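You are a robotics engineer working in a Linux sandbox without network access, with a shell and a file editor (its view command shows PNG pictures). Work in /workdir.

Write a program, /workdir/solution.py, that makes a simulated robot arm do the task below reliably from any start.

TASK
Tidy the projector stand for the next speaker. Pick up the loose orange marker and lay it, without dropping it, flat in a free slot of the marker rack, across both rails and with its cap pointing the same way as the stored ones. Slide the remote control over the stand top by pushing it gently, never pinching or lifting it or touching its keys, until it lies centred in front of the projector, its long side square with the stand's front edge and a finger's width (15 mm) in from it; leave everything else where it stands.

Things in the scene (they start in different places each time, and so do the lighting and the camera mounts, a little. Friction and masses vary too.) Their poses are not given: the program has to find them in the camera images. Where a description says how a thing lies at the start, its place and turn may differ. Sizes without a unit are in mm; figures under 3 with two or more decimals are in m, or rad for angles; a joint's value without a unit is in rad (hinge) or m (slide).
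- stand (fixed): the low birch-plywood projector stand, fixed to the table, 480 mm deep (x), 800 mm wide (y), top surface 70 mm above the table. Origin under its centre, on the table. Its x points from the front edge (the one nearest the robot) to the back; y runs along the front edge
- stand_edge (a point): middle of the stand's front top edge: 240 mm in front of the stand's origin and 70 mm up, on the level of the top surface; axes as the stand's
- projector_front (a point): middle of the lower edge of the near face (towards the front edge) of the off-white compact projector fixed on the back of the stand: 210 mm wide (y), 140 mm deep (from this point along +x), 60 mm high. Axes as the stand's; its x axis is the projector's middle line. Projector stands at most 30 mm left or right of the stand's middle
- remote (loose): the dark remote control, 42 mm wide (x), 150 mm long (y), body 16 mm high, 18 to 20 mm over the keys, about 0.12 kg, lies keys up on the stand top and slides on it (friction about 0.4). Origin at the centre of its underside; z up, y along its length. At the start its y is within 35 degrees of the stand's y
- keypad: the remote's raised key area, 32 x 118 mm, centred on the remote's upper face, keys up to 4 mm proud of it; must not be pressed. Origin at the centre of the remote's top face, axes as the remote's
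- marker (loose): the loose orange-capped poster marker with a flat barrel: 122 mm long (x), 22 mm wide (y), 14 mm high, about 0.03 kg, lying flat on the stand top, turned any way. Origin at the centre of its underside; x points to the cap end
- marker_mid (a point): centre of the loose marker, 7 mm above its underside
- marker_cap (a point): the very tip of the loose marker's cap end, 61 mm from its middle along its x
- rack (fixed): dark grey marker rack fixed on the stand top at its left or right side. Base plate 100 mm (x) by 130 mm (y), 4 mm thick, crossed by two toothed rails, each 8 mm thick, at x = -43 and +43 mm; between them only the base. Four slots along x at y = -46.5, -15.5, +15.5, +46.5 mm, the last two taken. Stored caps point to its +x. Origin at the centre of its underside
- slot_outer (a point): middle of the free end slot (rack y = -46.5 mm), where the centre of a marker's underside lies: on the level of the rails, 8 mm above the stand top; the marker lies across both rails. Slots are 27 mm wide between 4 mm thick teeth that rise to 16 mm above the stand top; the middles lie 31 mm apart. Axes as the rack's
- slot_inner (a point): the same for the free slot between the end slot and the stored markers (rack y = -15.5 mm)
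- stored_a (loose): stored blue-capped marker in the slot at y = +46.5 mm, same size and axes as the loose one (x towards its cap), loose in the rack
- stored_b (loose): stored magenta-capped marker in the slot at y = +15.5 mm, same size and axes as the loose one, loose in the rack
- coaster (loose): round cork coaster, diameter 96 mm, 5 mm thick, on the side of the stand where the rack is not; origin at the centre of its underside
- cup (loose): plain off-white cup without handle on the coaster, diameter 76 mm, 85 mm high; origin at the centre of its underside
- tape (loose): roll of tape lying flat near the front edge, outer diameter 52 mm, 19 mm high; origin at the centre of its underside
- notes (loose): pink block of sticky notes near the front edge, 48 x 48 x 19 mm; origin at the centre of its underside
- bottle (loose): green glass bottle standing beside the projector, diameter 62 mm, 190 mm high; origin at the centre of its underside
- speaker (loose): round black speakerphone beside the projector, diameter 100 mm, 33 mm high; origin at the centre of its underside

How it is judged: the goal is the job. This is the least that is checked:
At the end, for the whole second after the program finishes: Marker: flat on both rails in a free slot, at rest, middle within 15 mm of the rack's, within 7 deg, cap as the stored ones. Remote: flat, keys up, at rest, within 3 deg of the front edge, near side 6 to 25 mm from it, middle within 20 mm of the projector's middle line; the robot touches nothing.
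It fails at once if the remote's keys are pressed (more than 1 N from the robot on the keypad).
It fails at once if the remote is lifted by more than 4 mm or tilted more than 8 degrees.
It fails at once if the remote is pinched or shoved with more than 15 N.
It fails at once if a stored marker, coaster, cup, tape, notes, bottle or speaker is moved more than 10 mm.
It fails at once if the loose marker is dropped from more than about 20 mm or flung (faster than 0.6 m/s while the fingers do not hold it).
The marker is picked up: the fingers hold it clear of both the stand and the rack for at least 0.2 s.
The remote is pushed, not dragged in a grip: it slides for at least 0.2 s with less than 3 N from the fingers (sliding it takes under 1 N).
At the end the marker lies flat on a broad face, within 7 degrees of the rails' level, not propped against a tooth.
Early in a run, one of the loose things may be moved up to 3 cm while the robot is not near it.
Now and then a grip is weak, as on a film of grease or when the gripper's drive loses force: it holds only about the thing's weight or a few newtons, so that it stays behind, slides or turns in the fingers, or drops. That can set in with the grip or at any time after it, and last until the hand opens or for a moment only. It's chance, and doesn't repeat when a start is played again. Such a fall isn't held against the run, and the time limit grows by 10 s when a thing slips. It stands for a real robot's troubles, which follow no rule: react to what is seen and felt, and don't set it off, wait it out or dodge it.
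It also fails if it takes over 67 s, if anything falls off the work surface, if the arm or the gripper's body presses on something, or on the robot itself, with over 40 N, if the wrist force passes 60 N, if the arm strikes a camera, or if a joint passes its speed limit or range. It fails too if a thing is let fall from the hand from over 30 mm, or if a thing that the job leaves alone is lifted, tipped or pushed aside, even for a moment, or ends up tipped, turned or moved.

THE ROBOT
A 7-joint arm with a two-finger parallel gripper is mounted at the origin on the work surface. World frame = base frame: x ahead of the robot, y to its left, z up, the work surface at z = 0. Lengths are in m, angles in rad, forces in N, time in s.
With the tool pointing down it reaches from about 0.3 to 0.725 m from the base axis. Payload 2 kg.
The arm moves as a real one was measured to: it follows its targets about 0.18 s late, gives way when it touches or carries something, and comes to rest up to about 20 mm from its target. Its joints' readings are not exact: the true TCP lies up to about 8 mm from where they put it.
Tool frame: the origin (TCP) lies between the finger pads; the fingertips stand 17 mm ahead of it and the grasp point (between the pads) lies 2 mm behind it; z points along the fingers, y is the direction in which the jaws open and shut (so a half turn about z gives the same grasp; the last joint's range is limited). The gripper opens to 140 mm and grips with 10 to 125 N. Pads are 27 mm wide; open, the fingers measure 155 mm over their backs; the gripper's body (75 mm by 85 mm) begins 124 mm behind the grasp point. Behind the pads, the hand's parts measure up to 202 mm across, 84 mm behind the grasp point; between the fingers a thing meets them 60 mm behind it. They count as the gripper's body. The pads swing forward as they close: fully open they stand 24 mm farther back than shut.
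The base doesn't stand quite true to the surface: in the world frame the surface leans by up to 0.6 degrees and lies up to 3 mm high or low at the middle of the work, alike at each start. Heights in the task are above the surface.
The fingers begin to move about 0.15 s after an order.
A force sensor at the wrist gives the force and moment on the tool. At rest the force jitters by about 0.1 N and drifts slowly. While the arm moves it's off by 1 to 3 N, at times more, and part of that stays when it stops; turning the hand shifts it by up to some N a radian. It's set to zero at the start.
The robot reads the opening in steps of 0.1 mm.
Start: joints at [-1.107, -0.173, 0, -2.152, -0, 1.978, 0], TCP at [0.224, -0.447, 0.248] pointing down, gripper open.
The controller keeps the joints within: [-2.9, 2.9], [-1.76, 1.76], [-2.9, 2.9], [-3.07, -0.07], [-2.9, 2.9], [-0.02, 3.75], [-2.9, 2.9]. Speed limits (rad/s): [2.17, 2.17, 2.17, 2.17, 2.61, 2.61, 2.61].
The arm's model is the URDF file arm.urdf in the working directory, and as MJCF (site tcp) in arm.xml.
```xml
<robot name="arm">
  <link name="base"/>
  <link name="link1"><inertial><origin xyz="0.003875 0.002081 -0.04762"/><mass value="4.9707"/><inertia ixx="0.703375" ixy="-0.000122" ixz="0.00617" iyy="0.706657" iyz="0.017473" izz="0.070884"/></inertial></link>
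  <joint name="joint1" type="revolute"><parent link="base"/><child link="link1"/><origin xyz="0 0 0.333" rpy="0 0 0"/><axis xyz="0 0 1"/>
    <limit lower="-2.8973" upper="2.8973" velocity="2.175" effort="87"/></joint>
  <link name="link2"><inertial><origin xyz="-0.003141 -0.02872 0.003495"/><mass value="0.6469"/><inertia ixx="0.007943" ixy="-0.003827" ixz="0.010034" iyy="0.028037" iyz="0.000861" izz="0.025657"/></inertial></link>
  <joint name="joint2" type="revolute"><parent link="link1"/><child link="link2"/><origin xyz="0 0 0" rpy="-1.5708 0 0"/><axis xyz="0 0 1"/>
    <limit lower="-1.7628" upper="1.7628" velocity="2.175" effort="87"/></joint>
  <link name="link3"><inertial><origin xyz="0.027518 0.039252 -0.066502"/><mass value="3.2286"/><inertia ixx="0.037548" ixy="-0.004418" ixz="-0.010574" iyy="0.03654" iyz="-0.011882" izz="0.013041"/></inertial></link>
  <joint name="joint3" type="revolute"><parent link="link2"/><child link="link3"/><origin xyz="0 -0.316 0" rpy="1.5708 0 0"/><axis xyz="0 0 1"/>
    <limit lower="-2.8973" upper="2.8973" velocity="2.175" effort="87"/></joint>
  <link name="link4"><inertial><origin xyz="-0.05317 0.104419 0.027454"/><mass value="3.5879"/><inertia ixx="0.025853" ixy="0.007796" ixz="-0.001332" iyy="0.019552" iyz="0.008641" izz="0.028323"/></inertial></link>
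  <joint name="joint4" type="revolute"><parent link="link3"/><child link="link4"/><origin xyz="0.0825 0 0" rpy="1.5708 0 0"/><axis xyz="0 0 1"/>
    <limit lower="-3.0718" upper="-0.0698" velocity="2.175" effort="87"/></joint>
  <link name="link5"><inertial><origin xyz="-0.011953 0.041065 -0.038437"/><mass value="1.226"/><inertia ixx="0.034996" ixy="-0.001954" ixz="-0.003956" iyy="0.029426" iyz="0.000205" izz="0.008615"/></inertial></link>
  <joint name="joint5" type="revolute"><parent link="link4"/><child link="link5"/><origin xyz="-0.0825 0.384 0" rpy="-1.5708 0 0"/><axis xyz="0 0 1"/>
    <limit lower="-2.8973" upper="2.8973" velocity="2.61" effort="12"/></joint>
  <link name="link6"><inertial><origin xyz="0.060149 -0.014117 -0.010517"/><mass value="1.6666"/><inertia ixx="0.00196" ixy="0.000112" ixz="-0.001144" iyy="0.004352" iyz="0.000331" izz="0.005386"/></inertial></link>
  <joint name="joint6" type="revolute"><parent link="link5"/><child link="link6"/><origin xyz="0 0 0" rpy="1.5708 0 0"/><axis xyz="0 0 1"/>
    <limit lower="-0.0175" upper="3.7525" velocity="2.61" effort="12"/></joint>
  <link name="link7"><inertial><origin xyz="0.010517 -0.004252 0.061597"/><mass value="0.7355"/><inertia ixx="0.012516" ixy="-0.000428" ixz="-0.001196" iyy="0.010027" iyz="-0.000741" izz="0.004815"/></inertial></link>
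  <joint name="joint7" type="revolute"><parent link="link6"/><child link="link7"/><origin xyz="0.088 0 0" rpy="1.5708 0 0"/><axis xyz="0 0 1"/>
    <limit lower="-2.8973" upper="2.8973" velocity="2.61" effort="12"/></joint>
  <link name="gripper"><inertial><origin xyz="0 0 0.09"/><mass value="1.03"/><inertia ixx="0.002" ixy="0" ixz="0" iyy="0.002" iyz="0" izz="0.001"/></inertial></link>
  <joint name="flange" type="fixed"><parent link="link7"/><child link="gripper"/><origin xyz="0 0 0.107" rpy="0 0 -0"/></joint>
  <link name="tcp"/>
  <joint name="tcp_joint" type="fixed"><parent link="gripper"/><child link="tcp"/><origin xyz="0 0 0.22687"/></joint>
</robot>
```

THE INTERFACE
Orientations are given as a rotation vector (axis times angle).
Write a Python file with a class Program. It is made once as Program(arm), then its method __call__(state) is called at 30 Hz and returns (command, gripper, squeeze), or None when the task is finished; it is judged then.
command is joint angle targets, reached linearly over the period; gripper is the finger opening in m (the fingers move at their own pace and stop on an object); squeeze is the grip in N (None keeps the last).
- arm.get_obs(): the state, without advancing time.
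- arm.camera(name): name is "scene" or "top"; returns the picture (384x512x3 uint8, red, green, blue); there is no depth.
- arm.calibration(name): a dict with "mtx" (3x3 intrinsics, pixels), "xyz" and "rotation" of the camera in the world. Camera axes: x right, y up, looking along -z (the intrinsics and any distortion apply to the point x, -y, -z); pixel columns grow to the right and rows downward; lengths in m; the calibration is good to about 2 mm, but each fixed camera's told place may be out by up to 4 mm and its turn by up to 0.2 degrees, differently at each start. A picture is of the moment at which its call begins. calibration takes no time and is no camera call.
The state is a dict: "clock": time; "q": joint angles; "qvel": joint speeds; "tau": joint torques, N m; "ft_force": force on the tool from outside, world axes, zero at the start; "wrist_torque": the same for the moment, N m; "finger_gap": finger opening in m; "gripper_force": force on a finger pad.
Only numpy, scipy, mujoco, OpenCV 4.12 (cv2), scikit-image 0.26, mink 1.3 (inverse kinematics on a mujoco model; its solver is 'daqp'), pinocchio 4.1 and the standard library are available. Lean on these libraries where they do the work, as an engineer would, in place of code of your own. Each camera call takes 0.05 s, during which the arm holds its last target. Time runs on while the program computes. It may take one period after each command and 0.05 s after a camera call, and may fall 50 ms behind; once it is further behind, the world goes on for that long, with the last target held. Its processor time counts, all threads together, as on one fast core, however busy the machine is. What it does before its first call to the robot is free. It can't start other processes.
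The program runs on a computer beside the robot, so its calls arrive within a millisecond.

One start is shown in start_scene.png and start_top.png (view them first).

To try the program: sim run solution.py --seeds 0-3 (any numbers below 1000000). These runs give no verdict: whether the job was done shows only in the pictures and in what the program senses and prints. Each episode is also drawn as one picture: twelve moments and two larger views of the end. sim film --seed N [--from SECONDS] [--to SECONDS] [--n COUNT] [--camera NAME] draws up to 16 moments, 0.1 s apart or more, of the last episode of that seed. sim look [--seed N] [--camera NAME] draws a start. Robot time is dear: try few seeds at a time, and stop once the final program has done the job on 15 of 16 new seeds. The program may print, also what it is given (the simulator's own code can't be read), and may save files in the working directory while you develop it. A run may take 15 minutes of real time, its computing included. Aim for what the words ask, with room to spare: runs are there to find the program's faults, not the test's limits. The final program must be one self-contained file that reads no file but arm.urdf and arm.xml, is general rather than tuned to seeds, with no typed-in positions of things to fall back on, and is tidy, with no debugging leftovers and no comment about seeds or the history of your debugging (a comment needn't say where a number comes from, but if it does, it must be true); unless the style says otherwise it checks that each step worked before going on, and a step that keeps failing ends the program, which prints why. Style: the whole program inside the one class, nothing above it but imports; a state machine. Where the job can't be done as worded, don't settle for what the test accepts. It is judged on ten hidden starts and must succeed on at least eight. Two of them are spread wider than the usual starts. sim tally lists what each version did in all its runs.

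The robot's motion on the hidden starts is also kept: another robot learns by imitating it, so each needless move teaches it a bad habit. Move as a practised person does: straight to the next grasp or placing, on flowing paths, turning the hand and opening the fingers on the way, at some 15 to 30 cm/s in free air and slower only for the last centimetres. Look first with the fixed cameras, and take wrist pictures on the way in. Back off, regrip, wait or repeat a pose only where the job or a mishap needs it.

View /workdir/start_scene.png

View /workdir/start_top.png

```bash
cd /workdir; ls -la; cat arm.xml; sim --help; nproc; python -V
```

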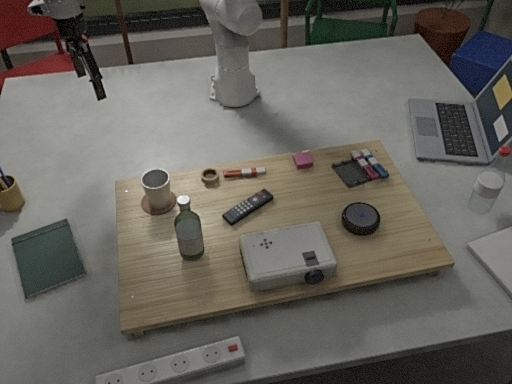

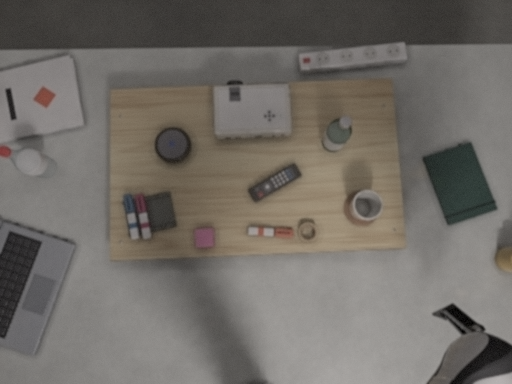

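```text
total 524
drwxr-xr-x  3 agent agent   4096 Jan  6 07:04 .
drwxr-xr-x 23 root  root    4096 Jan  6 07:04 ..
-rw-r--r--  1 agent agent   3564 Jan  1  1970 arm.urdf
-rw-r--r--  1 agent agent   2537 Jan  1  1970 arm.xml
drwxr-xr-x  2 agent agent   4096 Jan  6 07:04 pics
-rw-r--r--  1 agent agent 284115 Jan  1  1970 start_scene.png
-rw-r--r--  1 agent agent 227177 Jan  1  1970 start_top.png
<mujoco model="arm">
  <compiler angle="radian" eulerseq="XYZ"/>
  <worldbody>
    <body name="link1" pos="0 0 0.333" euler="0 0 0">
      <joint name="joint1" axis="0 0 1" range="-2.8973 2.8973" armature="0.0347"/>
      <inertial pos="0.003875 0.002081 -0.04762" mass="4.9707" fullinertia="0.703375 0.706657 0.070884 -0.000122 0.00617 0.017473"/>
      <body name="link2" pos="0 0 0" euler="-1.5708 0 0">
        <joint name="joint2" axis="0 0 1" range="-1.7628 1.7628" armature="0.0878"/>
        <inertial pos="-0.003141 -0.02872 0.003495" mass="0.6469" fullinertia="0.007943 0.028037 0.025657 -0.003827 0.010034 0.000861"/>
        <body name="link3" pos="0 -0.316 0" euler="1.5708 0 0">
          <joint name="joint3" axis="0 0 1" range="-2.8973 2.8973" armature="0.0958"/>
          <inertial pos="0.027518 0.039252 -0.066502" mass="3.2286" fullinertia="0.037548 0.03654 0.013041 -0.004418 -0.010574 -0.011882"/>
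          <body name="link4" pos="0.0825 0 0" euler="1.5708 0 0">
            <joint name="joint4" axis="0 0 1" range="-3.0718 -0.0698" armature="0.032"/>
            <inertial pos="-0.05317 0.104419 0.027454" mass="3.5879" fullinertia="0.025853 0.019552 0.028323 0.007796 -0.001332 0.008641"/>
            <body name="link5" pos="-0.0825 0.384 0" euler="-1.5708 0 0">
              <joint name="joint5" axis="0 0 1" range="-2.8973 2.8973" armature="0.0621"/>
              <inertial pos="-0.011953 0.041065 -0.038437" mass="1.226" fullinertia="0.034996 0.029426 0.008615 -0.001954 -0.003956 0.000205"/>
              <body name="link6" pos="0 0 0" euler="1.5708 0 0">
                <joint name="joint6" axis="0 0 1" range="-0.0175 3.7525" armature="0.0664"/>
                <inertial pos="0.060149 -0.014117 -0.010517" mass="1.6666" fullinertia="0.00196 0.004352 0.005386 0.000112 -0.001144 0.000331"/>
                <body name="link7" pos="0.088 0 0" euler="1.5708 0 0">
                  <joint name="joint7" axis="0 0 1" range="-2.8973 2.8973" armature="0.021"/>
                  <inertial pos="0.010517 -0.004252 0.061597" mass="0.7355" fullinertia="0.012516 0.010027 0.004815 -0.000428 -0.001196 -0.000741"/>
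                  <body name="gripper" pos="0 0 0.107" euler="0 0 -0">
                    <inertial pos="0 0 0.090" mass="1.03" diaginertia="0.002 0.002 0.001"/>
                    <site name="tcp" pos="0 0 0.22687"/>
                  </body>
                </body>
              </body>
            </body>
          </body>
        </body>
      </body>
    </body>
  </worldbody>
</mujoco>usage: sim [-h] {run,look,film,tally} ...

positional arguments:
  {run,look,film,tally}

options:
  -h, --help            show this help message and exit
4
Python 3.13.15
```

```bash
cd /workdir; for c in run look film tally; do sim $c --help; done; for s in 1 2 3 4 5 6 7 8 9 10 11 12; do sim look --seed $s --camera top; done; ls pics; sim tally
```

```text
usage: sim run [-h] [--seeds SEEDS] [--film] program

positional arguments:
  program

options:
  -h, --help     show this help message and exit
  --seeds SEEDS
  --film
usage: sim look [-h] [--seed SEED] [--camera CAMERA]

options:
  -h, --help       show this help message and exit
  --seed SEED
  --camera CAMERA
usage: sim film [-h] [--seed SEED] [--from START] [--to STOP] [--n N]
                [--camera CAMERA]

options:
  -h, --help       show this help message and exit
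  --seed SEED
  --from START
  --to STOP
  --n N
  --camera CAMERA
usage: sim tally [-h] [program]

positional arguments:
  program

options:
  -h, --help  show this help message and exit
picture: /workdir/pics/look_1.png
picture: /workdir/pics/look_2.png
picture: /workdir/pics/look_3.png
picture: /workdir/pics/look_4.png
picture: /workdir/pics/look_5.png
picture: /workdir/pics/look_6.png
picture: /workdir/pics/look_7.png
picture: /workdir/pics/look_8.png
picture: /workdir/pics/look_9.png
picture: /workdir/pics/look_10.png
picture: /workdir/pics/look_11.png
picture: /workdir/pics/look_12.png
look_1.png
look_10.png
look_11.png
look_12.png
look_2.png
look_3.png
look_4.png
look_5.png
look_6.png
look_7.png
look_8.png
look_9.png
no runs yet
```

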